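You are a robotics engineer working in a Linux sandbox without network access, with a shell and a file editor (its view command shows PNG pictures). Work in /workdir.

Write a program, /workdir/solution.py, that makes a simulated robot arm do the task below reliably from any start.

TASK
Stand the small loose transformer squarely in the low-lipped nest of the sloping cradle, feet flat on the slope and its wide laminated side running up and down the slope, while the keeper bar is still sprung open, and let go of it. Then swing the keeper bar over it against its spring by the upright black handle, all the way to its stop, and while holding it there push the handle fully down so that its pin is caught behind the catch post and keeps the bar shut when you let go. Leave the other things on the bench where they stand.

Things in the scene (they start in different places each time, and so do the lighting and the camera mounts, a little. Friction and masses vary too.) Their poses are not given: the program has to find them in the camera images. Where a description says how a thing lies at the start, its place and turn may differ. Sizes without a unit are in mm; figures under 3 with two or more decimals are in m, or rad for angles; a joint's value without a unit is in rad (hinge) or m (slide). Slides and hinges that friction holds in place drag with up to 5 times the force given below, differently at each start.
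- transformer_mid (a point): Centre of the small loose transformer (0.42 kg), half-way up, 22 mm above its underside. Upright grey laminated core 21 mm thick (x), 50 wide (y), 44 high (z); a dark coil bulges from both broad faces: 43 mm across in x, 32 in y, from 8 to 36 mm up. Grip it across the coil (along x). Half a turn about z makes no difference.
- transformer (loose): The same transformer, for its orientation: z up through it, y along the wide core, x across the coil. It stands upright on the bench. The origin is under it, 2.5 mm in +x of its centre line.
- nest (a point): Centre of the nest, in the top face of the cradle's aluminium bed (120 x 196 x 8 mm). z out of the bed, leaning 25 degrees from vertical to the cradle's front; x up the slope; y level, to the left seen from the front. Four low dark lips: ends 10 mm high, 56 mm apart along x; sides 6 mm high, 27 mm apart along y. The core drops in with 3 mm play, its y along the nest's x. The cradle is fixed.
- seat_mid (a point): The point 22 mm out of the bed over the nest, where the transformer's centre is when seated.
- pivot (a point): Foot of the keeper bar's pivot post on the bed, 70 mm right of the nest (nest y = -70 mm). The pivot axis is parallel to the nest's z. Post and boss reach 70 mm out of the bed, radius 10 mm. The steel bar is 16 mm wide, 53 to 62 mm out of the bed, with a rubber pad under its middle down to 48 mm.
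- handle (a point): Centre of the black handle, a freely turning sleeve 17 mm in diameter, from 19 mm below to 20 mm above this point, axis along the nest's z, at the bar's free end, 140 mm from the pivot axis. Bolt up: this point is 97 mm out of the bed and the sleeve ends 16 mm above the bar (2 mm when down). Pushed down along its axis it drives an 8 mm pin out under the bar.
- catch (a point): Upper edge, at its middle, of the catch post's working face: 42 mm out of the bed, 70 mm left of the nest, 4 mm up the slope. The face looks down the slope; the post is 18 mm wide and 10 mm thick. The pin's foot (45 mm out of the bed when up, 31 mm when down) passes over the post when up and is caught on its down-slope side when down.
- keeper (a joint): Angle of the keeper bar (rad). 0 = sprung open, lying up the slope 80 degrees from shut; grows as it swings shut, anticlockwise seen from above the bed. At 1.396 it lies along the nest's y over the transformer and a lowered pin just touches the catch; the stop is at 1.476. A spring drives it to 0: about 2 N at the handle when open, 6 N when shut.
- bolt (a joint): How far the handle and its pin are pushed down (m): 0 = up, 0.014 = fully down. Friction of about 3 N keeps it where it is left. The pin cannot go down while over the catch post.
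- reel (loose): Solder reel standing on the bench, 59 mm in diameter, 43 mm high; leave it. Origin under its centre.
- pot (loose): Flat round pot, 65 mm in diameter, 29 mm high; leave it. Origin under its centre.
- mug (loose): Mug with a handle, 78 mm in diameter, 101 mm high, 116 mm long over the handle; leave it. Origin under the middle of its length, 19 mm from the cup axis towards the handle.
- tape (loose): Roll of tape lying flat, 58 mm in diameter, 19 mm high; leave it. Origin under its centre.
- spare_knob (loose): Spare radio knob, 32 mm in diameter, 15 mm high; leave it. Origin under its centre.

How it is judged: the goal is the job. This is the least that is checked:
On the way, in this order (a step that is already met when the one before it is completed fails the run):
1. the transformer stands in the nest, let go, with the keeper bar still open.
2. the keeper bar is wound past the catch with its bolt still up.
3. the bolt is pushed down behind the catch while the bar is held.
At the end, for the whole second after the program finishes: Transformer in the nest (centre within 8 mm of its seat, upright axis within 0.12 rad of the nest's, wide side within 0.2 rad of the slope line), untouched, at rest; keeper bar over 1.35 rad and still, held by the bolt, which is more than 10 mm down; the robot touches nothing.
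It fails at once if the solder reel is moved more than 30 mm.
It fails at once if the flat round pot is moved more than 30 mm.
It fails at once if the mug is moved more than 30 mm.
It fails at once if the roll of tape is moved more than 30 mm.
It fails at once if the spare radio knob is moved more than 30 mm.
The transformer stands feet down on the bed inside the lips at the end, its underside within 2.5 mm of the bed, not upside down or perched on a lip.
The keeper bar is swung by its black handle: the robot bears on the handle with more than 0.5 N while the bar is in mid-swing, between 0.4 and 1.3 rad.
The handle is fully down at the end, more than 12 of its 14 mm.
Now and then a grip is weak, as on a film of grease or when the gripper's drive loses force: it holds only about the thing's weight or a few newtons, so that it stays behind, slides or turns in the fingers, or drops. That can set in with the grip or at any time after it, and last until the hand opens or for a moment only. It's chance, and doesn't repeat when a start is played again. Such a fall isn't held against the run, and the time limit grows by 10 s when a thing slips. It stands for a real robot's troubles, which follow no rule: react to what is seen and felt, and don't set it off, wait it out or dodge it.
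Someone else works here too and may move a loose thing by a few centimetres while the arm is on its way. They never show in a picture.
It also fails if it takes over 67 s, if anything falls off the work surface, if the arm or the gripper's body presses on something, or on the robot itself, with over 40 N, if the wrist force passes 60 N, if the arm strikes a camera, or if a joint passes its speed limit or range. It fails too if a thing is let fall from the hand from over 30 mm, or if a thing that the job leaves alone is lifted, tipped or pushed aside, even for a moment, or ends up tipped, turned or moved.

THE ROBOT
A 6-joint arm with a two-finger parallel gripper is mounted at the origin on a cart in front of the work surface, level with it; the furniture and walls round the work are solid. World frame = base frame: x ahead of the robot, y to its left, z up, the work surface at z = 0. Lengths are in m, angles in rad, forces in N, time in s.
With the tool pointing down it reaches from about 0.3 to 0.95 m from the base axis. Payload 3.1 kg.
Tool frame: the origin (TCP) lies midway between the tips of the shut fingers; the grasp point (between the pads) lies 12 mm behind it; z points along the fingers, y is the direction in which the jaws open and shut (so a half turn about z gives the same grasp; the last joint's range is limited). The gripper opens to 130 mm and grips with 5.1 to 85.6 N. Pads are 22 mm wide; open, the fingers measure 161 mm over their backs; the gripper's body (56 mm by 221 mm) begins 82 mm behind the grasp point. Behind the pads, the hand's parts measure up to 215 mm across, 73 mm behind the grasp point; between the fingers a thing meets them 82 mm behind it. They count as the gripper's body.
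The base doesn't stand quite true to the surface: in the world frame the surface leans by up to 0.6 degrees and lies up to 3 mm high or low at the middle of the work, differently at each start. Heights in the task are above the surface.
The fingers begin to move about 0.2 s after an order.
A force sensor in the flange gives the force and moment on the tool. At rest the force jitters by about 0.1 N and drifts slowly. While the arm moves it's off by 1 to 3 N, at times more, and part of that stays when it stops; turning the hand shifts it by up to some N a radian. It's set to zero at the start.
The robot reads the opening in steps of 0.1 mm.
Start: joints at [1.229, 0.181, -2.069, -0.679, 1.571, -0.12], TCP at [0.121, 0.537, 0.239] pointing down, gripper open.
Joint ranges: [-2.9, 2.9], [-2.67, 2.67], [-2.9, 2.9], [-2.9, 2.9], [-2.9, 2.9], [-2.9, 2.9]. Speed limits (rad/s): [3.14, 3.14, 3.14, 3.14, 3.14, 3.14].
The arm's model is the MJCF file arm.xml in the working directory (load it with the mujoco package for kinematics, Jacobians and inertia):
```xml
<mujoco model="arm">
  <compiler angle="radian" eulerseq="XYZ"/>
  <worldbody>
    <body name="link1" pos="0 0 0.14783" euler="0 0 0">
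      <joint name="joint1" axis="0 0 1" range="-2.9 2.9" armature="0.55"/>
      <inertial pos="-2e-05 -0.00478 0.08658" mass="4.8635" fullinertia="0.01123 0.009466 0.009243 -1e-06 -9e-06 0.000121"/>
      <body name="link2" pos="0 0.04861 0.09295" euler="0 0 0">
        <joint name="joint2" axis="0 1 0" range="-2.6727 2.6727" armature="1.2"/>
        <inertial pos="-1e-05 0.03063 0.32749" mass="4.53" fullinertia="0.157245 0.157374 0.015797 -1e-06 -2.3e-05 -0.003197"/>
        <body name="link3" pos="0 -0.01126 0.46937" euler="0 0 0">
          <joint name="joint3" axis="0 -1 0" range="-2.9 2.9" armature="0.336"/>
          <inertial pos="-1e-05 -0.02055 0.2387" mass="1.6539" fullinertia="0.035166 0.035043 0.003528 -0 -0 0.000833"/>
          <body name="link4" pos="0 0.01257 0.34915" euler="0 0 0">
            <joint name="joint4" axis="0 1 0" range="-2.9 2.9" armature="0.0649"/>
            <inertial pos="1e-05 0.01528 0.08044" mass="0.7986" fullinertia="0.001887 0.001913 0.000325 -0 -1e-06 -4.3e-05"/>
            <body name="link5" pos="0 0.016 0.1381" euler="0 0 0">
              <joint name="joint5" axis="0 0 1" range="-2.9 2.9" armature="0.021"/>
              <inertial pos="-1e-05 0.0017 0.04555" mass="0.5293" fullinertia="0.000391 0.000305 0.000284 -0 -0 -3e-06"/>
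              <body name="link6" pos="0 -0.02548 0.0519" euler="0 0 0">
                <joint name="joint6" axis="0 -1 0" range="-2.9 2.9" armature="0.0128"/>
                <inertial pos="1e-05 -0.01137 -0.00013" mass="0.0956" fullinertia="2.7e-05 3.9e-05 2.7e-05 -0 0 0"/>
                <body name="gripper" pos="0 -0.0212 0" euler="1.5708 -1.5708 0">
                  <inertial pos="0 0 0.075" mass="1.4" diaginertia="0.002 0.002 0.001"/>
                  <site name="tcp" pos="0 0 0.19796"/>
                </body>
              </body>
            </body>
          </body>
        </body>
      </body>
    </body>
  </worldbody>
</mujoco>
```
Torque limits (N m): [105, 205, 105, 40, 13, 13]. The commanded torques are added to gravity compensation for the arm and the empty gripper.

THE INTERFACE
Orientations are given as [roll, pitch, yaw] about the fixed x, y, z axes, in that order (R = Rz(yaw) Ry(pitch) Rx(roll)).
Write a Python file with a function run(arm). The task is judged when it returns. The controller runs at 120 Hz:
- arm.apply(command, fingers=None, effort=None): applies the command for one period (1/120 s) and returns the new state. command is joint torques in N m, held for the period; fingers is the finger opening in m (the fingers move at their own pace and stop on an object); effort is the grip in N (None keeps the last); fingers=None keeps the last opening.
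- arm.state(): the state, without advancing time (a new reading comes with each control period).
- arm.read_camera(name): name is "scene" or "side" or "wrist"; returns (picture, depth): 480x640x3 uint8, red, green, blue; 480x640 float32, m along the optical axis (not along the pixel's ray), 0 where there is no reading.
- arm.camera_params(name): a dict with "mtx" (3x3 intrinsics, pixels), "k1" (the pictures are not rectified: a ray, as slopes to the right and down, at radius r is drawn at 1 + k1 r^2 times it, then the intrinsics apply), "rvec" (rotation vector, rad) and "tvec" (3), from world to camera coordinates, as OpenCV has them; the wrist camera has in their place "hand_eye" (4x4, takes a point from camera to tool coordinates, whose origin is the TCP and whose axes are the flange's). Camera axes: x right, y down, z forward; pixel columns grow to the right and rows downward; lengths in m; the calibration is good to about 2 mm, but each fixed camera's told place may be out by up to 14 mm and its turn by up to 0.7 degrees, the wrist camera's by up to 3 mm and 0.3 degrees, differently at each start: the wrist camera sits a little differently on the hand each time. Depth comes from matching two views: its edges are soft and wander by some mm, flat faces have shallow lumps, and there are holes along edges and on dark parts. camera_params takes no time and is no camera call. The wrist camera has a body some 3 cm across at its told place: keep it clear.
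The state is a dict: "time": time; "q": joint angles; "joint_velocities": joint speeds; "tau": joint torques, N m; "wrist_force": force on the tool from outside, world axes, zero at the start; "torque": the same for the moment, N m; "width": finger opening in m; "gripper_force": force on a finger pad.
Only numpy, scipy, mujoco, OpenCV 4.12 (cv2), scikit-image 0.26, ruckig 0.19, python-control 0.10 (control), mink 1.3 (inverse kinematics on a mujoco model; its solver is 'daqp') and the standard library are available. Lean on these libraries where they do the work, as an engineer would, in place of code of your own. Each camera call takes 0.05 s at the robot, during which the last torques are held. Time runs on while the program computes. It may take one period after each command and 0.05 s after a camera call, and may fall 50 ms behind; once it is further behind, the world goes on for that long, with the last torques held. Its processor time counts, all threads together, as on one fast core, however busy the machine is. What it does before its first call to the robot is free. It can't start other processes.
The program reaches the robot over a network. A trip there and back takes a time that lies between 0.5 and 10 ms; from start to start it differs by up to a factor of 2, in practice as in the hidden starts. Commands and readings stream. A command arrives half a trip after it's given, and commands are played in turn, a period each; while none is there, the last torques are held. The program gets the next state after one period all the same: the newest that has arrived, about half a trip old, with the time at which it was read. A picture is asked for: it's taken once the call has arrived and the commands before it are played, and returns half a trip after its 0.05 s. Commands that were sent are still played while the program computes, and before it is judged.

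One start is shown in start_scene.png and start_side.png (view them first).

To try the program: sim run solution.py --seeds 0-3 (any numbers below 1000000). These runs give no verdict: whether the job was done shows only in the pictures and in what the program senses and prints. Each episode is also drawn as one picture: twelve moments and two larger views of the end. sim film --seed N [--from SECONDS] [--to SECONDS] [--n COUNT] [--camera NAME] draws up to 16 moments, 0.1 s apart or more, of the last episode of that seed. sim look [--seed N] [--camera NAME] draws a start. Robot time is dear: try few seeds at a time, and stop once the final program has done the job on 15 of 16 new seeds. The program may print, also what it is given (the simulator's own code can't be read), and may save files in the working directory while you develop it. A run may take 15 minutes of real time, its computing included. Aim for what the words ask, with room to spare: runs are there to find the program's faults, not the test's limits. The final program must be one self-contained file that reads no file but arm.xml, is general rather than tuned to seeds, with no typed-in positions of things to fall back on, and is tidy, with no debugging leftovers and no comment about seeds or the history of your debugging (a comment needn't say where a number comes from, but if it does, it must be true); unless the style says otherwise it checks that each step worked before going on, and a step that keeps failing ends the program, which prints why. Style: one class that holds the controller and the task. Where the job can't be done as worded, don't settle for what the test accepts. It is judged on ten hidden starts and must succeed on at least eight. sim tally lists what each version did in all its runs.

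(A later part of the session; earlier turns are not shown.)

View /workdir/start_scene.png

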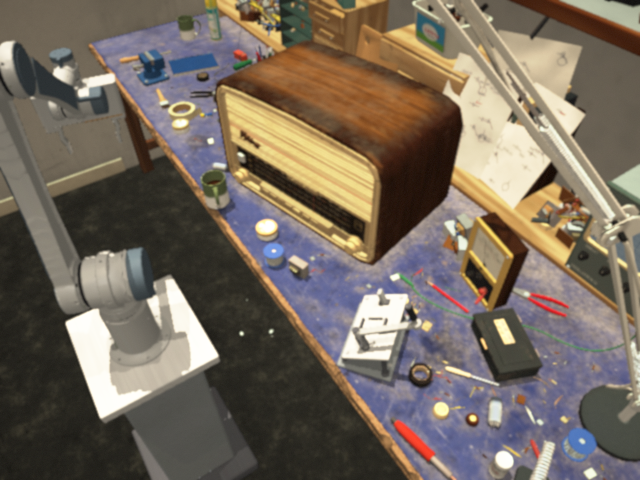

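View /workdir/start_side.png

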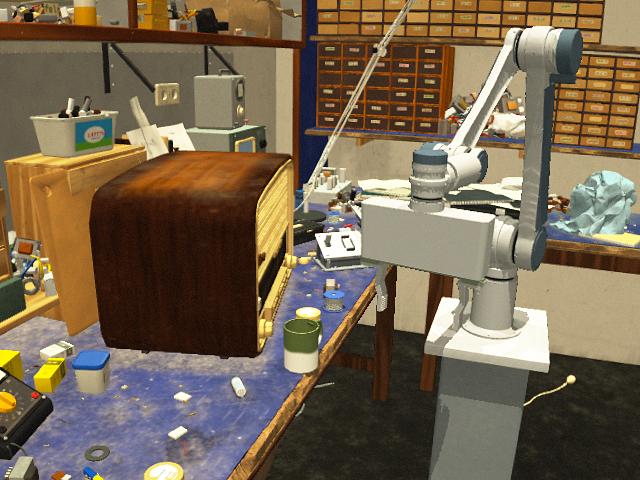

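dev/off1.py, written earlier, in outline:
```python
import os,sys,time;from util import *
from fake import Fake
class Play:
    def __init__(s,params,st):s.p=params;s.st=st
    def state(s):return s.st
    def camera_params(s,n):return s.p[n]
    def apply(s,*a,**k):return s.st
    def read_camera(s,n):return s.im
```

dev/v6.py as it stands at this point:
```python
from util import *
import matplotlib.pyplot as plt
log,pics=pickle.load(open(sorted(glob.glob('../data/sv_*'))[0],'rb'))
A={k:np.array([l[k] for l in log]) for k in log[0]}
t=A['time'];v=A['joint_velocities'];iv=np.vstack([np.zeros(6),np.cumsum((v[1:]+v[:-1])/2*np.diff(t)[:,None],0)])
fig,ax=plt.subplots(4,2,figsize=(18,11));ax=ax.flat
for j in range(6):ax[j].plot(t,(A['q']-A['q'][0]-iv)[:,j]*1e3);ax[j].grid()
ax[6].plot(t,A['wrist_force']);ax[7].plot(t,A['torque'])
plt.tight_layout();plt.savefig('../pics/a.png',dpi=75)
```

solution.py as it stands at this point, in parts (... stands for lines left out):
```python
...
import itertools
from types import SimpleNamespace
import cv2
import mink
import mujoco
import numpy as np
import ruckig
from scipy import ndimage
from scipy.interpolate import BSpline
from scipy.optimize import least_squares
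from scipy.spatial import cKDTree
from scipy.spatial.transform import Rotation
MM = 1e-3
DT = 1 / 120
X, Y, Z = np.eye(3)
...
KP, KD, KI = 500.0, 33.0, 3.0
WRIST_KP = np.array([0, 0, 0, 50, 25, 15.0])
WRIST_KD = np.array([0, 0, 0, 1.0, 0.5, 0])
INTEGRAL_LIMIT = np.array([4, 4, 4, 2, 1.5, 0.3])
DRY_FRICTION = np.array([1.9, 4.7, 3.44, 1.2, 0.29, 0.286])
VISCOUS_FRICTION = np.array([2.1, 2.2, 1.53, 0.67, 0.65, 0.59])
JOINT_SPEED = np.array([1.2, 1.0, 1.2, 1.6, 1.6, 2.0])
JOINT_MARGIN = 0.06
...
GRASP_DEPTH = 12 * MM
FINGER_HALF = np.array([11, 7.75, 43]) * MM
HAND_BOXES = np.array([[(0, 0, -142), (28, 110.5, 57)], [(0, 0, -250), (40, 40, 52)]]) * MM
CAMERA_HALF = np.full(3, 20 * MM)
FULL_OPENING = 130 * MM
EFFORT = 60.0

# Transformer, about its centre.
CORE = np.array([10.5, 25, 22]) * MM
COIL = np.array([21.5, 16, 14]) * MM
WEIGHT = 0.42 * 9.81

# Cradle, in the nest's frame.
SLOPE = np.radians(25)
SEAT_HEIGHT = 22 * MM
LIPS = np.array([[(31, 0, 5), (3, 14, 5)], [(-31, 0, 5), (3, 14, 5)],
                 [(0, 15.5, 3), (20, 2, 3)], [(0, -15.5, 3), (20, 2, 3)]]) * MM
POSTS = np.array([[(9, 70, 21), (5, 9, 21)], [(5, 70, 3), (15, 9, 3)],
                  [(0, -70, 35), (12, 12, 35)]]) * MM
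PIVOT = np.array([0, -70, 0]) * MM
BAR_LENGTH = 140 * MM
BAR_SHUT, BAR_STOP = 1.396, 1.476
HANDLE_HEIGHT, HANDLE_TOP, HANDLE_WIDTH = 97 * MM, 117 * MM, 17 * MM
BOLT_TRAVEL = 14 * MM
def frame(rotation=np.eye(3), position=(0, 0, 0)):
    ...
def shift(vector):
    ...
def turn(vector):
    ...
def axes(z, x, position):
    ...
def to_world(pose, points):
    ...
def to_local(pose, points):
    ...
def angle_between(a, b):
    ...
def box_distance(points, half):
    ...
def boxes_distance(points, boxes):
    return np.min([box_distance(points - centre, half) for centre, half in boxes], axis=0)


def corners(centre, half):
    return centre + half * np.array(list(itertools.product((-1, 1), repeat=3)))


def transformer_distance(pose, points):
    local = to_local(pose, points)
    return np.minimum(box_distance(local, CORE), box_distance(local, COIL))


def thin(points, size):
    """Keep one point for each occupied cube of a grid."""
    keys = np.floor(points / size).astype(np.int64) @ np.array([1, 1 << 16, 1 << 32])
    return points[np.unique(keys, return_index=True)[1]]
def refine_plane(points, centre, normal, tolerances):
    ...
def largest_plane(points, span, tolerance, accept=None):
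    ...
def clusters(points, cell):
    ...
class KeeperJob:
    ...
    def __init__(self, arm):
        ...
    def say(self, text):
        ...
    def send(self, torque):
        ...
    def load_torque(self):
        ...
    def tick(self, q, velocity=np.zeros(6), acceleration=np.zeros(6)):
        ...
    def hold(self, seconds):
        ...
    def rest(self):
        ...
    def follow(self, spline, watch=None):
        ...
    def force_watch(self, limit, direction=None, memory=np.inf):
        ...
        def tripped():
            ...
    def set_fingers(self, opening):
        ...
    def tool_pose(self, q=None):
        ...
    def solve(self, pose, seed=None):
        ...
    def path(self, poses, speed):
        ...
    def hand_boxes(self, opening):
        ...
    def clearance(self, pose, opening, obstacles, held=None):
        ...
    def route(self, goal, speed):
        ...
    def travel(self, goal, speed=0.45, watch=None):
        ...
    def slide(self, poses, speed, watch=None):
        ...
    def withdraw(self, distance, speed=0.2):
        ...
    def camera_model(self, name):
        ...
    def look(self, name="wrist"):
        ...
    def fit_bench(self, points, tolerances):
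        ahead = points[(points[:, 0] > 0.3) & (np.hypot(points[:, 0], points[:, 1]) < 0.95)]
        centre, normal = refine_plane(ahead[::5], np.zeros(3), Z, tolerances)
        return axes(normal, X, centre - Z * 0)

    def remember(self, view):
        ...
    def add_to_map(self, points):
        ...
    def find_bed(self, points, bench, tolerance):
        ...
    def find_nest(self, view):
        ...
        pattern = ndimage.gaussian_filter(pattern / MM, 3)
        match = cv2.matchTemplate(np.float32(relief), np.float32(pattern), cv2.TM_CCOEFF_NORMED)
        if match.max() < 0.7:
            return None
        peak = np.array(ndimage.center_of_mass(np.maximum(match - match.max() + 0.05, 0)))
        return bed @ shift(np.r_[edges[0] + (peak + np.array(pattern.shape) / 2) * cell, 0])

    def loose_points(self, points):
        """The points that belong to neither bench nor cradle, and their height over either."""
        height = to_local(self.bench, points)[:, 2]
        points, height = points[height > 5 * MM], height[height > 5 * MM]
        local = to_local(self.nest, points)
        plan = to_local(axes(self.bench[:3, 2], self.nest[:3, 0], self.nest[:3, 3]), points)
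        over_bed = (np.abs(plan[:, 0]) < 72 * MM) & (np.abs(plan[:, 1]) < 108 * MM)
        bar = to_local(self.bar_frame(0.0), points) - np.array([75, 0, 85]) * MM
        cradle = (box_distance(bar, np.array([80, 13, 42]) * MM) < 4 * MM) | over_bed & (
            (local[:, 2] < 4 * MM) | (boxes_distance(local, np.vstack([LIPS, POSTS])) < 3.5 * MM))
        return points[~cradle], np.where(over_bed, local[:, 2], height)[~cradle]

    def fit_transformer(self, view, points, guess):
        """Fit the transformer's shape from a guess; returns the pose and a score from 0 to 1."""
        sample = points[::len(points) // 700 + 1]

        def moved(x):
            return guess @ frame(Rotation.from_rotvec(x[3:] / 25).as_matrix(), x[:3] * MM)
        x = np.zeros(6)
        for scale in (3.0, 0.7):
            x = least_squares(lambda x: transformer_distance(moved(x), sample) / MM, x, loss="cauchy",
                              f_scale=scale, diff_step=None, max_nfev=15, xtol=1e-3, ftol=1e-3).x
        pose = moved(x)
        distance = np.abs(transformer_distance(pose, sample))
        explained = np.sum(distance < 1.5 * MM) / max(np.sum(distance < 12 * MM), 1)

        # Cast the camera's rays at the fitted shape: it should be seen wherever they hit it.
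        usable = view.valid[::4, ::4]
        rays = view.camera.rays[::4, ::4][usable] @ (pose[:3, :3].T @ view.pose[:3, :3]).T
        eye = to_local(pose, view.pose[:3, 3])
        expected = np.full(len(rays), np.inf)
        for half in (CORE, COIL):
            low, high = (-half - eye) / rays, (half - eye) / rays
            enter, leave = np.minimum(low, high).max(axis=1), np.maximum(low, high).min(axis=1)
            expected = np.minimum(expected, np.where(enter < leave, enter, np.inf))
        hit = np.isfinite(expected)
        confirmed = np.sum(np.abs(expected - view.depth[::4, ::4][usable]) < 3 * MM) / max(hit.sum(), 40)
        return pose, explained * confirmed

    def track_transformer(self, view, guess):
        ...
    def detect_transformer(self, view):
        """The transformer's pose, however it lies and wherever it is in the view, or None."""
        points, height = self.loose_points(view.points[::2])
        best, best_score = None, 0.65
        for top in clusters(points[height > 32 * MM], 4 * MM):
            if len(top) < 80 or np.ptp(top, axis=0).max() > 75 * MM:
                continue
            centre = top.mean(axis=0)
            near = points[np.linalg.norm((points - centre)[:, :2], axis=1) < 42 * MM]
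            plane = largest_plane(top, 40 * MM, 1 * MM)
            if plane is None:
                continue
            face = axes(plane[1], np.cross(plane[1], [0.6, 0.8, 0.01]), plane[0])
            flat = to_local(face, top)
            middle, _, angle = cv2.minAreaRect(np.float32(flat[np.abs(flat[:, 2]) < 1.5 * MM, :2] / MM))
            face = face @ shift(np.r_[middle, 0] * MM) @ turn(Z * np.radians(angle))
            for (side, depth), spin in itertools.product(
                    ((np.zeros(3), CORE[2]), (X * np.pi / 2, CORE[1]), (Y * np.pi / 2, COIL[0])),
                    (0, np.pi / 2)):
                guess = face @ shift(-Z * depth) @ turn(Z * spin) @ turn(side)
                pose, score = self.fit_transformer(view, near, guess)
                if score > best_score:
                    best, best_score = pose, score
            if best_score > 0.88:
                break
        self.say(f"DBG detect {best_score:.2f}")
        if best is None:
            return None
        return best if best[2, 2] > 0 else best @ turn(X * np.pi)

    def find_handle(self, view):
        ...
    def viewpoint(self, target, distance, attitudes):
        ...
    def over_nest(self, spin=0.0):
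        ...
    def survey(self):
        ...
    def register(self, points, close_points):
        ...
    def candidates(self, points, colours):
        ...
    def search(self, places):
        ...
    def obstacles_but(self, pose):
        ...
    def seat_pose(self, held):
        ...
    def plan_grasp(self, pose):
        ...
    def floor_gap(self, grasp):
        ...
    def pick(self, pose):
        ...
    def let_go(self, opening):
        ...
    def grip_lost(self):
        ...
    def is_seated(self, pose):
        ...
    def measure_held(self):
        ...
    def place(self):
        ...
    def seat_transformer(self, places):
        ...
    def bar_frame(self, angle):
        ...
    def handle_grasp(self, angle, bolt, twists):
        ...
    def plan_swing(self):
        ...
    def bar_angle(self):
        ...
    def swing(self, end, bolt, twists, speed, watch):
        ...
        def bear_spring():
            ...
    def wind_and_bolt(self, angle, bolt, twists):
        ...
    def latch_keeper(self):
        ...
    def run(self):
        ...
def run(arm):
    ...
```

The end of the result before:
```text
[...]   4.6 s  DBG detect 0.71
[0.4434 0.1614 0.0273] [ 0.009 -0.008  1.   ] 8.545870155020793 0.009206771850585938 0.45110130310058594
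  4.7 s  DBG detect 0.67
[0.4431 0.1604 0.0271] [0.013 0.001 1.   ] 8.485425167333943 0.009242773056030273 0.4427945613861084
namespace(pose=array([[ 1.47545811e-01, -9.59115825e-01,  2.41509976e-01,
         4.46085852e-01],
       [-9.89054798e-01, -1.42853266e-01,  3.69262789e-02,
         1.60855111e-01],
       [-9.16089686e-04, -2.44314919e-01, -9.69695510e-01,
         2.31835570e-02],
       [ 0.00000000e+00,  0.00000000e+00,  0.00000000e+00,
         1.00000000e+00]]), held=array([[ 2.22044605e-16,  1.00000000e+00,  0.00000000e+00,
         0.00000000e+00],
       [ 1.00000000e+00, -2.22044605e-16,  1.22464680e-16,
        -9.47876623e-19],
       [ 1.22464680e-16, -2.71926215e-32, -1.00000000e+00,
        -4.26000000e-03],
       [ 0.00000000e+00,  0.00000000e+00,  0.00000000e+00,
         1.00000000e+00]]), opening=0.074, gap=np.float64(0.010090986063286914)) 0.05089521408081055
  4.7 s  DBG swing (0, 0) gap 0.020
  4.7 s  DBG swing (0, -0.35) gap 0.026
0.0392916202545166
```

```bash
cd /workdir/dev; cat > off2.py <<'E'
from off1 import *
import matplotlib.pyplot as plt
fig,ax=plt.subplots(4,4,figsize=(20,16));r=0
for f in sorted(glob.glob('data/sv_*')):
    log,pics=pickle.load(open(f,'rb'));a=Play({p[0]:p[2] for p in pics},pics[0][4]);j=S.KeeperJob(a)
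    def look(p):a.st=p[4];a.im=p[1];j.state=a.st;return j.look(p[0])
    W=[p for p in pics if p[0]=='wrist'];v=look(W[6]);j.nest=j.find_nest(v);j.bench=j.fit_bench(v.points,[.012,.004,.002])
    for i in (1,3):
        v=look(W[i]);c=[(.456,.045,.022),(.443,.162,.026)][r//2];T=j.track_transformer(v,S.shift(c)@S.turn(S.Z*.1))
        if T is None: T=S.shift(c)
        L=S.to_local(T,v.points);ok=(abs(L)<.04).all(1);L=L[ok]*1e3;d=S.transformer_distance(T,v.points[ok])*1e3
        ax[r,0].scatter(L[:,1],L[:,0],c=d,vmin=-3,vmax=3,cmap='coolwarm',s=8);ax[r,1].scatter(L[:,1],L[:,0],c=v.colours[ok]/255,s=12)
        k=abs(L[:,1])<12;ax[r,2].plot(L[k,0],L[k,2],'.',ms=2);k=abs(L[:,0])<7;ax[r,3].plot(L[k,1],L[k,2],'.',ms=2)
        for h in(S.CORE*1e3,S.COIL*1e3):
            for n,(u,w) in enumerate([(1,0),(1,0),(0,2),(1,2)]):ax[r,n].add_patch(plt.Rectangle((-h[u],-h[w]),2*h[u],2*h[w],fill=False));ax[r,n].set_aspect('equal')
        r+=1
plt.tight_layout();plt.savefig('pics/a.png',dpi=80)
E
python off2.py
```

View /workdir/pics/a.png

```text
  2.6 s  DBG track 0.65 [0.5 1.5 0.7] 0.022
  4.7 s  DBG track 0.74 [-0.4 -1.5  1.1] 0.052
  2.7 s  DBG track 0.74 [0.8 2.1 0.7] 0.071
  4.7 s  DBG track 0.68 [-0.4 -1.5  1.2] 0.037
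```

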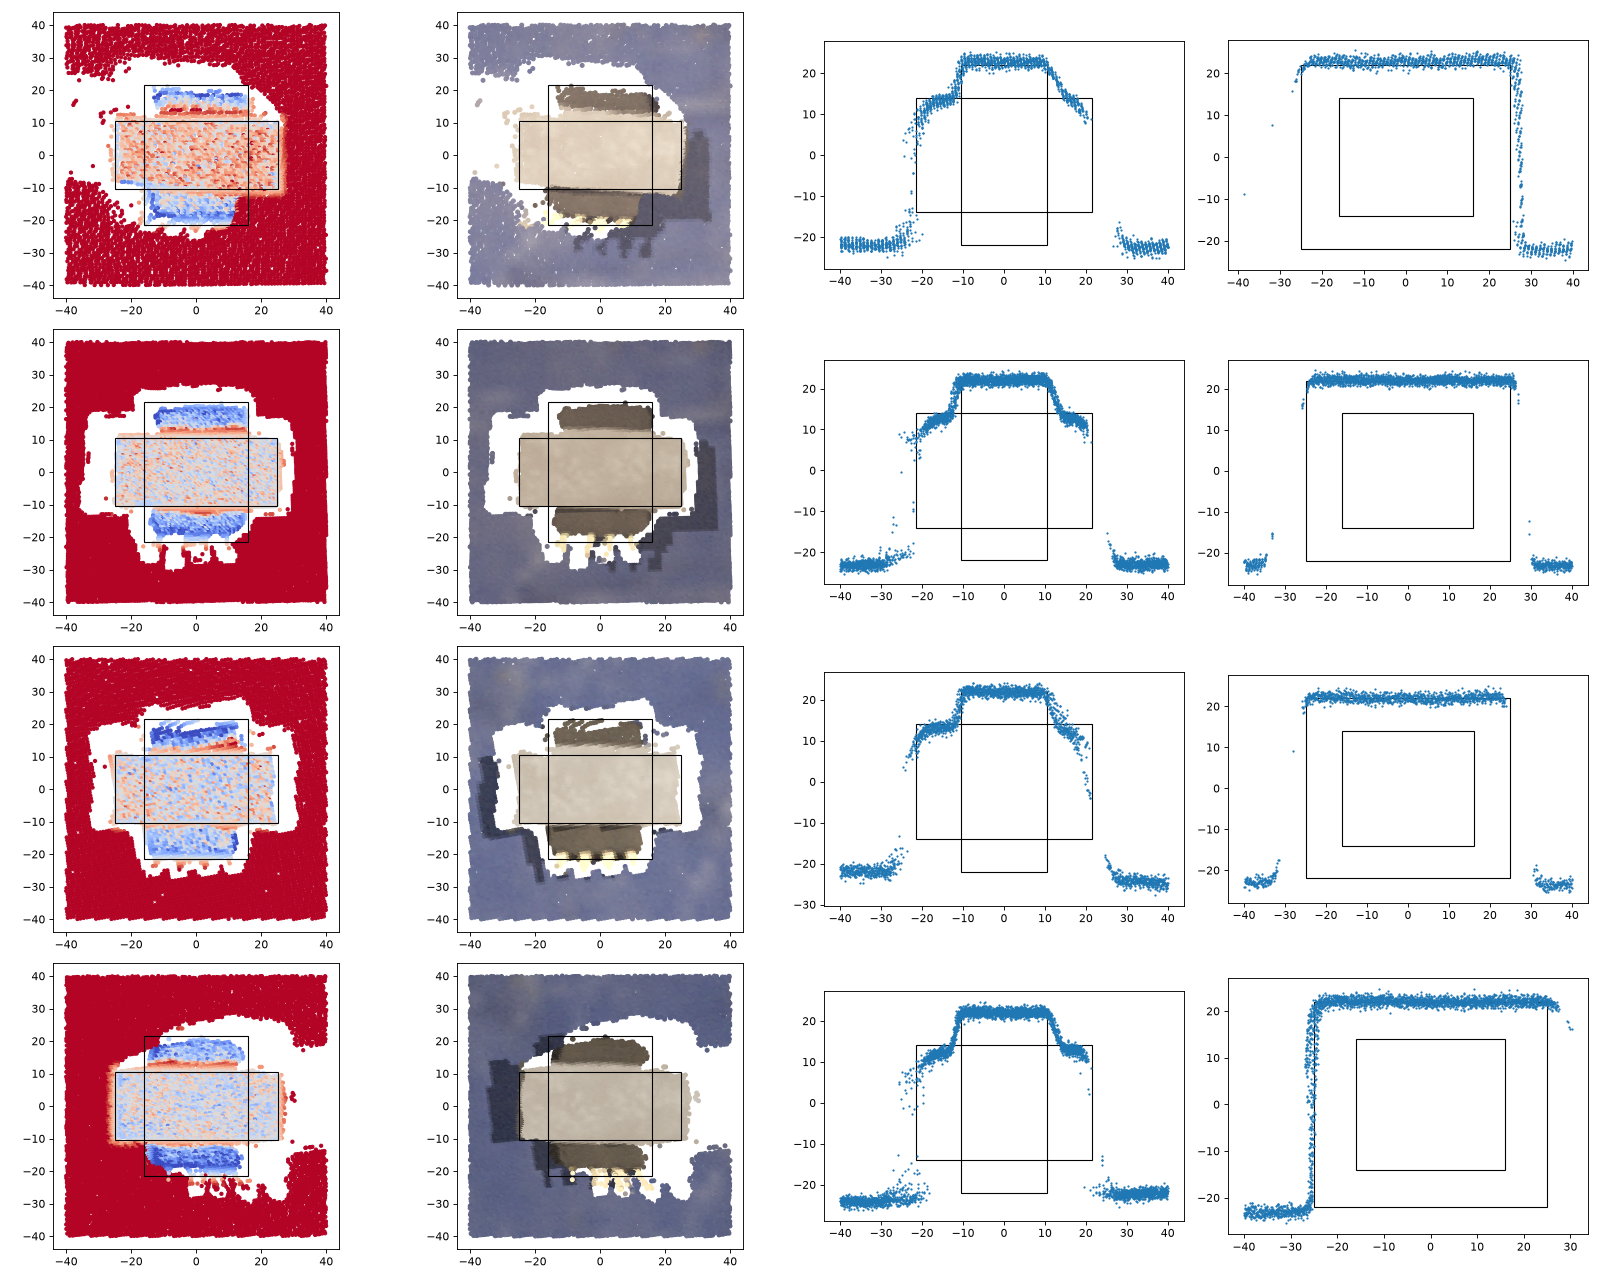

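```bash
cd /workdir; python - <<'E'
s=open('solution.py').read()
s=s.replace('''def transformer_distance(pose, points):
    local = to_local(pose, points)
    return np.minimum(box_distance(local, CORE), box_distance(local, COIL))
''','''def transformer_distance(pose, points, swell=0.0):
    local = to_local(pose, points)
    coil = box_distance(local, COIL + swell - COIL_ROUNDING) - COIL_ROUNDING
    return np.minimum(box_distance(local, CORE + swell), coil)
''')
s=s.replace("COIL = np.array([21.5, 16, 14]) * MM\n","COIL = np.array([21.5, 16, 14]) * MM\nCOIL_ROUNDING = 6 * MM\n")
s=s.replace('''        sample = points[::len(points) // 700 + 1]

''','''        sample = points[::len(points) // 700 + 1]
        # The depth picture shows things about two pixels too wide, across the line of sight.
        eye = to_local(guess, view.pose[:3, 3])
        swell = 2 * (np.linalg.norm(eye) - 20 * MM) / view.camera.matrix[0, 0] * (1 - eye ** 2 / (eye @ eye))

''')
s=s.replace('''lambda x: transformer_distance(moved(x), sample) / MM, x, loss="cauchy",
                              f_scale=scale, diff_step=None, max_nfev=15, xtol=1e-3, ftol=1e-3).x''','''lambda x: transformer_distance(moved(x), sample, swell) / MM, x,
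                              loss="cauchy", f_scale=scale, max_nfev=15, xtol=1e-3, ftol=1e-3).x''')
s=s.replace('''np.abs(transformer_distance(pose, sample))
        explained = np.sum(distance < 1.5 * MM)''','''np.abs(transformer_distance(pose, sample, swell))
        explained = np.sum(distance < 2 * MM)''')
s=s.replace("for half in (CORE, COIL):\n            low","for half in (CORE, COIL - 1.5 * MM):\n            low")
s=s.replace("usable]) < 3 * MM)","usable]) < 4 * MM)")
s=s.replace('''                if score > best_score:
''','''                score -= 0.04 * max(abs(self.ground_gap(pose)) / MM - 1.5, 0) * (not self.over_bed(centre))
                self.say(f"DBG   hyp {score:.2f} {self.ground_gap(pose)*1e3:.1f} {pose[:3,3].round(3)} {pose[2,:3].round(2)}")
                if score > best_score:
''')
s=s.replace('''    def loose_points(self''','''    def over_bed(self, points):
        plan = to_local(axes(self.bench[:3, 2], self.nest[:3, 0], self.nest[:3, 3]), points)
        return (np.abs(plan[..., 0]) < 72 * MM) & (np.abs(plan[..., 1]) < 108 * MM)

    def ground_gap(self, pose):
        """How far the transformer's lowest corner is above the bench."""
        outline = np.vstack([corners(0, CORE), corners(0, COIL - 1 * MM)])
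        return to_local(self.bench, to_world(pose, outline))[:, 2].min()

    def loose_points(self''')
s=s.replace('''        plan = to_local(axes(self.bench[:3, 2], self.nest[:3, 0], self.nest[:3, 3]), points)
        over_bed = (np.abs(plan[:, 0]) < 72 * MM) & (np.abs(plan[:, 1]) < 108 * MM)
''','''        over_bed = self.over_bed(points)
''')
s=s.replace("centre - Z * 0","centre")
open('solution.py','w').write(s)
E
cd dev; OMP_NUM_THREADS=1 python off1.py | grep -v '^  *\['; python off2.py
```

View /workdir/pics/a.png

```text
rough [ 0.52836267 -0.28361337  0.0732484 ] [-0.29442009  0.31632292  0.90180742] 0.07224702835083008
[ 0.5222 -0.2793  0.0679] -49.8 0.014361143112182617 0.10519671440124512
[ 0.5224 -0.2792  0.0679] -49.92 0.01468515396118164 0.10009908676147461
[ 0.5207 -0.2841  0.0692] -50.41 0.017922401428222656 0.09759974479675293
[ 0.5206 -0.2843  0.0693] -50.36 0.014583587646484375 0.0987393856048584
[ 0.5219 -0.2788  0.0693] -49.7 0.015067100524902344 0.10233688354492188
  6.9 s  DBG scene shift [-0.0109 -0.0061  0.    ]
  6.9 s  DBG cand [ 0.414 -0.121  0.04 ] n=226 top=0.046 [111.  141.  200.5] 1.36
  6.9 s  DBG cand [0.429 0.155 0.033] n=106 top=0.037 [255. 254. 242.] 1.33
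  6.9 s  DBG cand [0.451 0.037 0.036] n=101 top=0.041 [215. 186. 149.] 1.34
  6.9 s  DBG cand [ 0.569 -0.196  0.051] n=16 top=0.057 [235.  228.  194.5] 1.75
0.0994119644165039 26026
  2.5 s  DBG   hyp 0.38 -0.8 [ 0.419 -0.117  0.021] [-0.    0.01  1.  ]
  2.5 s  DBG   hyp 0.37 -0.5 [ 0.42  -0.113  0.021] [ 0.01 -0.01  1.  ]
  2.5 s  DBG   hyp 0.18 -6.7 [ 0.419 -0.114  0.018] [ 0.    1.   -0.01]
  2.5 s  DBG   hyp 0.16 -6.4 [ 0.419 -0.114  0.018] [0.01 1.   0.01]
  2.5 s  DBG   hyp 0.21 -0.6 [ 0.417 -0.113  0.025] [-0.93 -0.25 -0.26]
  2.5 s  DBG   hyp 0.25 0.2 [ 0.417 -0.112  0.025] [-0.93  0.19 -0.32]
  2.5 s  DBG   hyp -0.10 -12.2 [0.435 0.161 0.011] [-0.32 -0.01  0.95]
  2.5 s  DBG   hyp -0.13 -12.3 [0.432 0.159 0.011] [ 0.35 -0.    0.94]
  2.5 s  DBG   hyp -0.39 -17.5 [0.436 0.161 0.009] [-0.35  0.94 -0.03]
  2.5 s  DBG   hyp -0.39 -17.3 [0.432 0.157 0.009] [0.38 0.93 0.02]
  2.5 s  DBG   hyp -0.13 -10.4 [0.432 0.166 0.013] [-0.94  0.33  0.03]
  2.5 s  DBG   hyp -0.13 -10.0 [0.434 0.163 0.013] [-0.94 -0.06  0.34]
  2.5 s  DBG   hyp 0.72 1.5 [0.458 0.045 0.022] [ 0.01 -0.01  1.  ]
  2.5 s  DBG   hyp -0.12 -9.6 [0.46  0.052 0.022] [-0.48 -0.47  0.75]
  2.5 s  DBG   hyp 0.59 -4.2 [0.458 0.047 0.02 ] [0.01 1.   0.01]
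  2.5 s  DBG   hyp -0.17 -11.1 [0.457 0.051 0.021] [-0.48  0.75  0.46]
  2.5 s  DBG   hyp 0.25 3.5 [0.458 0.045 0.023] [-1.   -0.01  0.06]
  2.5 s  DBG   hyp 0.25 4.0 [0.457 0.045 0.023] [-1.    0.   -0.03]
  2.5 s  DBG detect 0.72
[0.4581 0.0446 0.0224] [ 0.008 -0.01   1.   ] 5.652811147776333 0.008177995681762695 0.41506004333496094
  2.6 s  DBG   hyp 0.37 -0.8 [ 0.419 -0.117  0.021] [-0.02  0.02  1.  ]
  2.6 s  DBG   hyp 0.39 -0.6 [ 0.419 -0.113  0.021] [ 0.   -0.02  1.  ]
  2.6 s  DBG   hyp 0.21 -6.6 [ 0.419 -0.114  0.018] [-0.    1.   -0.01]
  2.6 s  DBG   hyp 0.16 -6.5 [ 0.418 -0.113  0.018] [0.   1.   0.01]
  2.6 s  DBG   hyp 0.22 -0.4 [ 0.417 -0.112  0.025] [-0.92 -0.22 -0.31]
  2.6 s  DBG   hyp 0.26 1.3 [ 0.416 -0.112  0.026] [-0.92  0.12 -0.36]
  2.6 s  DBG   hyp -0.13 -12.1 [0.431 0.162 0.011] [0.35 0.01 0.94]
  2.6 s  DBG   hyp -0.14 -12.4 [0.432 0.16  0.011] [ 0.32 -0.02  0.95]
  2.6 s  DBG   hyp -0.41 -17.2 [0.43  0.163 0.009] [ 0.38  0.92 -0.02]
  2.6 s  DBG   hyp -0.40 -17.4 [0.432 0.159 0.009] [0.35 0.94 0.01]
  2.6 s  DBG   hyp -0.13 -10.1 [0.434 0.164 0.013] [-0.95  0.31  0.  ]
  2.6 s  DBG   hyp -0.12 -9.9 [0.435 0.163 0.013] [-0.93 -0.03  0.36]
  2.6 s  DBG   hyp 0.73 1.6 [0.458 0.045 0.023] [-0.01 -0.01  1.  ]
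  2.6 s  DBG   hyp 0.21 -0.5 [0.462 0.053 0.025] [-0.41 -0.1   0.91]
  2.6 s  DBG   hyp 0.63 -4.1 [0.457 0.048 0.02 ] [0.   1.   0.01]
  2.6 s  DBG   hyp -0.20 -12.1 [0.456 0.05  0.021] [-0.47  0.72  0.51]
  2.6 s  DBG   hyp 0.23 3.3 [0.458 0.046 0.023] [-1.   -0.02  0.05]
  2.6 s  DBG   hyp 0.21 4.2 [0.456 0.049 0.023] [-1.    0.   -0.01]
  2.6 s  DBG detect 0.73
[0.458  0.0451 0.0225] [-0.013 -0.007  1.   ] 8.375461997275295 0.008814334869384766 0.4155576229095459
  4.6 s  DBG   hyp 0.38 -0.2 [ 0.417 -0.115  0.021] [0.02 0.02 1.  ]
  4.6 s  DBG   hyp 0.32 0.6 [ 0.42  -0.113  0.024] [ 0.35 -0.03  0.94]
  4.6 s  DBG   hyp 0.18 -6.0 [ 0.418 -0.113  0.018] [ 0.01  1.   -0.01]
  4.6 s  DBG   hyp 0.15 -6.0 [ 0.419 -0.112  0.018] [0.02 1.   0.  ]
  4.6 s  DBG   hyp 0.17 3.4 [ 0.417 -0.115  0.026] [-0.93  0.01 -0.37]
  4.6 s  DBG   hyp 0.20 0.5 [ 0.417 -0.111  0.026] [-0.93  0.25  0.28]
  4.6 s  DBG   hyp -0.16 -12.1 [0.436 0.159 0.011] [-0.34  0.02  0.94]
  4.6 s  DBG   hyp -0.14 -11.7 [0.432 0.156 0.011] [ 0.33 -0.01  0.94]
  4.6 s  DBG   hyp -0.40 -17.0 [0.437 0.157 0.009] [-0.37  0.93 -0.02]
  4.6 s  DBG   hyp -0.39 -16.7 [0.432 0.154 0.009] [0.36 0.93 0.02]
  4.6 s  DBG   hyp -0.10 -9.3 [0.431 0.159 0.014] [-0.94 -0.03 -0.34]
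  4.6 s  DBG   hyp 0.35 -0.1 [0.432 0.158 0.019] [-1.   -0.01 -0.01]
  4.6 s  DBG   hyp 0.85 2.2 [0.456 0.046 0.023] [0.01 0.   1.  ]
  4.6 s  DBG   hyp 0.17 -3.0 [0.461 0.037 0.024] [ 0.5  -0.2   0.84]
  4.6 s  DBG   hyp 0.81 -3.6 [0.456 0.044 0.02 ] [ 0.01  1.   -0.  ]
  4.6 s  DBG   hyp 0.14 -4.0 [0.45  0.044 0.02 ] [ 0.    1.   -0.01]
  4.6 s  DBG   hyp 0.27 4.5 [0.456 0.044 0.024] [-1.   -0.   -0.02]
  4.6 s  DBG   hyp 0.27 4.7 [0.456 0.044 0.024] [-1.    0.    0.01]
  4.6 s  DBG   hyp -1.02 27.2 [0.505 0.231 0.048] [ 0.99 -0.02  0.12]
  4.6 s  DBG   hyp -0.43 12.9 [0.502 0.224 0.044] [-0.39 -0.87  0.31]
  4.6 s  DBG   hyp -1.00 26.8 [0.504 0.229 0.047] [0.99 0.12 0.01]
  4.6 s  DBG   hyp -0.56 15.6 [0.498 0.232 0.043] [0.16 0.26 0.95]
  4.6 s  DBG   hyp -1.01 27.1 [0.507 0.232 0.049] [-0.18  0.    0.98]
  4.6 s  DBG   hyp -0.94 25.0 [0.507 0.232 0.05 ] [-0.18 -0.98  0.03]
  4.6 s  DBG detect 0.85
[0.4555 0.0458 0.0229] [0.012 0.005 1.   ] 3.5317108565550654 0.009598016738891602 0.561058759689331
  4.7 s  DBG   hyp 0.37 0.0 [ 0.416 -0.115  0.021] [0.01 0.01 1.  ]
  4.7 s  DBG   hyp 0.33 0.9 [ 0.418 -0.113  0.024] [ 0.35 -0.02  0.94]
  4.7 s  DBG   hyp 0.18 -6.0 [ 0.417 -0.113  0.018] [ 0.01  1.   -0.01]
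  4.7 s  DBG   hyp 0.16 -6.2 [ 0.418 -0.113  0.018] [0.05 1.   0.01]
  4.7 s  DBG   hyp 0.18 2.5 [ 0.416 -0.112  0.026] [-0.95 -0.32 -0.05]
  4.7 s  DBG   hyp 0.21 2.0 [ 0.416 -0.11   0.026] [-0.92  0.08 -0.38]
  4.7 s  DBG   hyp -0.13 -11.8 [0.435 0.157 0.011] [-0.34  0.01  0.94]
  4.7 s  DBG   hyp -0.14 -11.9 [0.434 0.155 0.011] [ 0.35 -0.02  0.94]
  4.7 s  DBG   hyp -0.41 -17.0 [0.437 0.158 0.009] [-0.36  0.93 -0.02]
  4.7 s  DBG   hyp -0.38 -16.7 [0.433 0.154 0.009] [0.38 0.93 0.01]
  4.7 s  DBG   hyp -0.12 -9.5 [0.433 0.161 0.014] [-0.95  0.32  0.02]
  4.7 s  DBG   hyp -0.10 -9.0 [0.433 0.16  0.014] [-0.93  0.01  0.37]
  4.7 s  DBG   hyp 0.82 2.3 [0.456 0.042 0.023] [0.01 0.   1.  ]
  4.7 s  DBG   hyp 0.24 2.8 [0.46  0.038 0.026] [ 0.36 -0.01  0.93]
  4.7 s  DBG   hyp 0.78 -3.6 [0.456 0.044 0.02 ] [ 0.01  1.   -0.  ]
  4.7 s  DBG   hyp 0.25 -2.1 [0.453 0.039 0.024] [0.39 0.92 0.02]
  4.7 s  DBG   hyp 0.29 4.7 [0.456 0.043 0.024] [-1. -0.  0.]
  4.7 s  DBG   hyp 0.27 4.7 [0.456 0.043 0.024] [-1. -0.  0.]
  4.7 s  DBG   hyp -1.01 26.9 [0.505 0.229 0.048] [0.99 0.02 0.15]
  4.7 s  DBG   hyp -0.57 16.1 [0.5   0.229 0.045] [ 0.1  -0.97  0.23]
  4.7 s  DBG   hyp -0.99 26.3 [0.503 0.228 0.048] [0.99 0.15 0.04]
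  4.7 s  DBG   hyp -0.61 17.0 [0.498 0.231 0.044] [0.1  0.26 0.96]
  4.7 s  DBG   hyp -1.01 26.9 [0.507 0.231 0.049] [-0.18 -0.02  0.98]
  4.7 s  DBG   hyp -0.81 22.0 [0.503 0.228 0.049] [-0.43 -0.9  -0.06]
  4.7 s  DBG detect 0.82
[0.4558 0.042  0.023 ] [0.007 0.    1.   ] 3.1853586828937352 0.008993864059448242 0.5745313167572021
namespace(pose=array([[ 5.55664151e-02, -9.95766925e-01,  7.32161535e-02,
         4.56682950e-01],
         4.20442532e-02],
         1.10053346e-02],
         1.00000000e+00]]), held=array([[ 2.22044605e-16,  1.00000000e+00,  0.00000000e+00,
         0.00000000e+00],
         1.05620277e-35],
        -1.20000000e-02],
         1.00000000e+00]]), opening=0.074, gap=np.float64(0.012110090142773724)) 0.01486349105834961
  4.7 s  DBG swing (0, 0) gap 0.012
  4.7 s  DBG swing (-0.7, 0) gap 0.020
  4.7 s  DBG swing (0, -0.35) gap 0.020
  4.7 s  DBG swing (3.491592653589793, 3.141592653589793) gap 0.039
0.03507733345031738
rough [ 0.45760174 -0.34340109  0.07699388] [-0.15499649  0.41597089  0.8960716 ] 0.07279253005981445
[ 0.4818 -0.3218  0.0702] -71.36 0.011472463607788086 0.09826278686523438
[ 0.4819 -0.3217  0.0702] -71.42 0.012294530868530273 0.0944967269897461
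[ 0.4832 -0.3259  0.0716] -72.24 0.01553201675415039 0.10812258720397949
[ 0.4832 -0.3256  0.0714] -71.97 0.012978792190551758 0.0981590747833252
[ 0.4823 -0.3209  0.0706] -71.41 0.011381149291992188 0.09984755516052246
  6.9 s  DBG scene shift [0.0039 0.001  0.    ]
  6.9 s  DBG cand [0.428 0.036 0.042] n=170 top=0.043 [115.  144.  213.5] 1.40
  6.9 s  DBG cand [0.439 0.152 0.045] n=91 top=0.045 [211. 189. 166.] 1.15
0.07195329666137695 25830
  2.5 s  DBG   hyp 0.31 -1.3 [0.431 0.05  0.027] [-0.35 -0.03  0.94]
  2.5 s  DBG   hyp 0.33 -1.9 [0.428 0.049 0.024] [-0.    0.01  1.  ]
  2.5 s  DBG   hyp 0.11 -6.0 [0.431 0.052 0.025] [-0.38  0.92  0.02]
  2.5 s  DBG   hyp 0.10 -7.8 [0.429 0.05  0.021] [-0.02  1.   -0.01]
  2.5 s  DBG   hyp 0.23 0.6 [0.427 0.05  0.029] [-0.92  0.06 -0.38]
  2.5 s  DBG   hyp 0.15 0.7 [0.429 0.049 0.025] [-1.    0.02 -0.02]
  2.5 s  DBG   hyp 0.83 -0.3 [0.444 0.165 0.027] [-0.04 -0.    1.  ]
  2.5 s  DBG   hyp -0.30 -13.6 [0.446 0.157 0.025] [ 0.43 -0.56  0.7 ]
  2.5 s  DBG   hyp 0.69 -5.9 [0.444 0.162 0.024] [-0.02  1.   -0.  ]
  2.5 s  DBG   hyp -0.28 -13.1 [0.444 0.157 0.025] [0.48 0.75 0.46]
  2.5 s  DBG   hyp 0.32 2.2 [0.444 0.165 0.027] [-1.   -0.01  0.03]
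  2.5 s  DBG   hyp 0.33 2.4 [0.444 0.164 0.027] [-1.   -0.    0.01]
  2.5 s  DBG detect 0.83
[0.4445 0.1647 0.0266] [-0.039 -0.005  0.999] 6.46499194486924 0.007660865783691406 0.28627705574035645
  2.7 s  DBG   hyp 0.34 -1.9 [0.429 0.049 0.023] [-0.01 -0.01  1.  ]
  2.7 s  DBG   hyp 0.33 -2.3 [0.429 0.05  0.024] [-0.02  0.02  1.  ]
  2.7 s  DBG   hyp 0.08 -7.9 [0.429 0.048 0.02 ] [-0.01  1.    0.01]
  2.7 s  DBG   hyp 0.08 -8.1 [0.429 0.049 0.021] [-0.    1.   -0.02]
  2.7 s  DBG   hyp 0.26 1.2 [0.431 0.051 0.029] [-0.94  0.01  0.35]
  2.7 s  DBG   hyp 0.27 0.8 [0.429 0.051 0.029] [-0.93 -0.04  0.37]
  2.7 s  DBG   hyp 0.82 -0.2 [0.444 0.166 0.026] [-0.02 -0.    1.  ]
  2.7 s  DBG   hyp -0.19 -11.0 [0.448 0.159 0.026] [ 0.48 -0.42  0.77]
  2.7 s  DBG   hyp 0.67 -5.8 [0.444 0.163 0.024] [-0.01  1.    0.01]
  2.7 s  DBG   hyp -0.02 -6.6 [0.448 0.164 0.023] [0.01 1.   0.02]
  2.7 s  DBG   hyp 0.34 1.6 [0.445 0.164 0.027] [-1.    0.    0.05]
  2.7 s  DBG   hyp 0.35 1.8 [0.444 0.165 0.027] [-1.    0.01  0.03]
  2.7 s  DBG detect 0.82
[0.4441 0.1658 0.0265] [-0.022 -0.006  1.   ] 6.665460668117873 0.007255077362060547 0.288144588470459
  4.6 s  DBG   hyp 0.39 -1.2 [0.429 0.048 0.024] [ 0.   -0.01  1.  ]
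  4.6 s  DBG   hyp 0.38 -1.1 [0.429 0.049 0.024] [-0.02 -0.    1.  ]
  4.6 s  DBG   hyp 0.15 -7.1 [0.429 0.048 0.021] [0.   1.   0.01]
  4.6 s  DBG   hyp 0.15 -7.0 [0.429 0.049 0.021] [-0.01  1.   -0.  ]
  4.6 s  DBG   hyp 0.14 1.4 [0.431 0.048 0.026] [-1.   -0.02  0.02]
  4.6 s  DBG   hyp 0.21 2.5 [0.428 0.05  0.03 ] [-0.93  0.    0.36]
  4.6 s  DBG   hyp 0.81 0.8 [0.444 0.163 0.027] [ 0.   -0.01  1.  ]
  4.6 s  DBG   hyp -0.24 -12.8 [0.446 0.156 0.026] [ 0.44 -0.57  0.69]
  4.6 s  DBG   hyp 0.64 -5.1 [0.444 0.16  0.024] [0.   1.   0.01]
  4.6 s  DBG   hyp -0.24 -12.9 [0.444 0.156 0.026] [0.45 0.7  0.56]
  4.6 s  DBG   hyp 0.33 2.9 [0.444 0.162 0.028] [-1.   -0.    0.03]
  4.6 s  DBG   hyp 0.31 3.0 [0.443 0.163 0.028] [-1.   -0.01  0.02]
  4.6 s  DBG   hyp -0.90 24.0 [0.504 0.227 0.053] [0.97 0.14 0.18]
  4.6 s  DBG   hyp -0.39 11.6 [0.5   0.227 0.048] [ 0.18 -0.95  0.25]
  4.6 s  DBG   hyp -0.89 23.8 [0.503 0.226 0.052] [ 0.98  0.17 -0.05]
  4.6 s  DBG   hyp -0.56 15.8 [0.497 0.23  0.049] [0.06 0.25 0.96]
  4.6 s  DBG   hyp -0.93 24.9 [0.505 0.232 0.054] [-0.19 -0.05  0.98]
  4.6 s  DBG   hyp -0.72 19.6 [0.502 0.227 0.053] [-0.45 -0.89 -0.08]
  4.6 s  DBG detect 0.81
[0.4437 0.1626 0.0271] [ 0.005 -0.008  1.   ] 7.927535361465203 0.008777618408203125 0.43253445625305176
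  4.7 s  DBG   hyp 0.37 -1.0 [0.429 0.049 0.024] [ 0.01 -0.    1.  ]
  4.7 s  DBG   hyp 0.39 -1.0 [0.429 0.048 0.024] [-0.  0.  1.]
  4.7 s  DBG   hyp 0.15 -7.0 [0.429 0.048 0.021] [0.01 1.   0.  ]
  4.7 s  DBG   hyp 0.15 -7.0 [0.429 0.048 0.021] [-0.  1.  0.]
  4.7 s  DBG   hyp 0.23 2.0 [0.431 0.05  0.029] [-0.93  0.01  0.37]
  4.7 s  DBG   hyp 0.26 0.4 [0.432 0.051 0.029] [-0.93 -0.34  0.09]
  4.7 s  DBG   hyp 0.79 0.2 [0.443 0.161 0.027] [0.02 0.   1.  ]
  4.7 s  DBG   hyp -0.10 -8.6 [0.448 0.155 0.027] [ 0.52 -0.35  0.78]
  4.7 s  DBG   hyp 0.60 -5.5 [0.444 0.159 0.024] [0.01 1.   0.  ]
  4.7 s  DBG   hyp -0.04 -7.9 [0.446 0.156 0.027] [0.49 0.85 0.21]
  4.7 s  DBG   hyp 0.34 2.7 [0.444 0.161 0.028] [-1.   -0.    0.02]
  4.7 s  DBG   hyp 0.31 2.9 [0.443 0.161 0.028] [-1.   -0.   -0.01]
  4.7 s  DBG   hyp -0.84 22.8 [0.502 0.232 0.053] [ 0.74 -0.67  0.02]
  4.7 s  DBG   hyp -0.39 11.6 [0.5   0.223 0.049] [-0.4  -0.86  0.31]
  4.7 s  DBG   hyp -0.92 24.7 [0.5   0.233 0.054] [ 0.81 -0.    0.59]
  4.7 s  DBG   hyp -0.42 12.5 [0.498 0.22  0.048] [-0.4   0.32  0.86]
  4.7 s  DBG   hyp -0.32 9.8 [0.503 0.222 0.047] [ 0.03 -0.58  0.82]
  4.7 s  DBG   hyp -0.35 10.5 [0.503 0.223 0.048] [ 0.06 -0.86 -0.51]
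  4.7 s  DBG detect 0.79
[0.4432 0.1614 0.0269] [0.02  0.002 1.   ] 3.5890912438872817 0.008944034576416016 0.448697566986084
namespace(pose=array([[ 6.26103366e-02, -9.69498075e-01,  2.36967145e-01,
         4.46247782e-01],
         1.61539013e-01],
         2.29513047e-02],
         1.00000000e+00]]), held=array([[ 2.22044605e-16,  1.00000000e+00,  0.00000000e+00,
         0.00000000e+00],
        -9.47876623e-19],
        -4.26000000e-03],
         1.00000000e+00]]), opening=0.074, gap=np.float64(0.010162149559404567)) 0.04961752891540527
  4.7 s  DBG swing (0, 0) gap 0.020
  4.7 s  DBG swing (0, -0.35) gap 0.026
0.041794776916503906
  2.6 s  DBG track 0.75 [ 1.9 -0.1  0.5] 0.046
  4.7 s  DBG track 0.85 [-0.2 -2.   1. ] 0.090
  2.7 s  DBG track 0.79 [ 2.1 -2.   0.5] 0.075
  4.7 s  DBG track 0.78 [ 0.1 -0.6  0.9] 0.047
```

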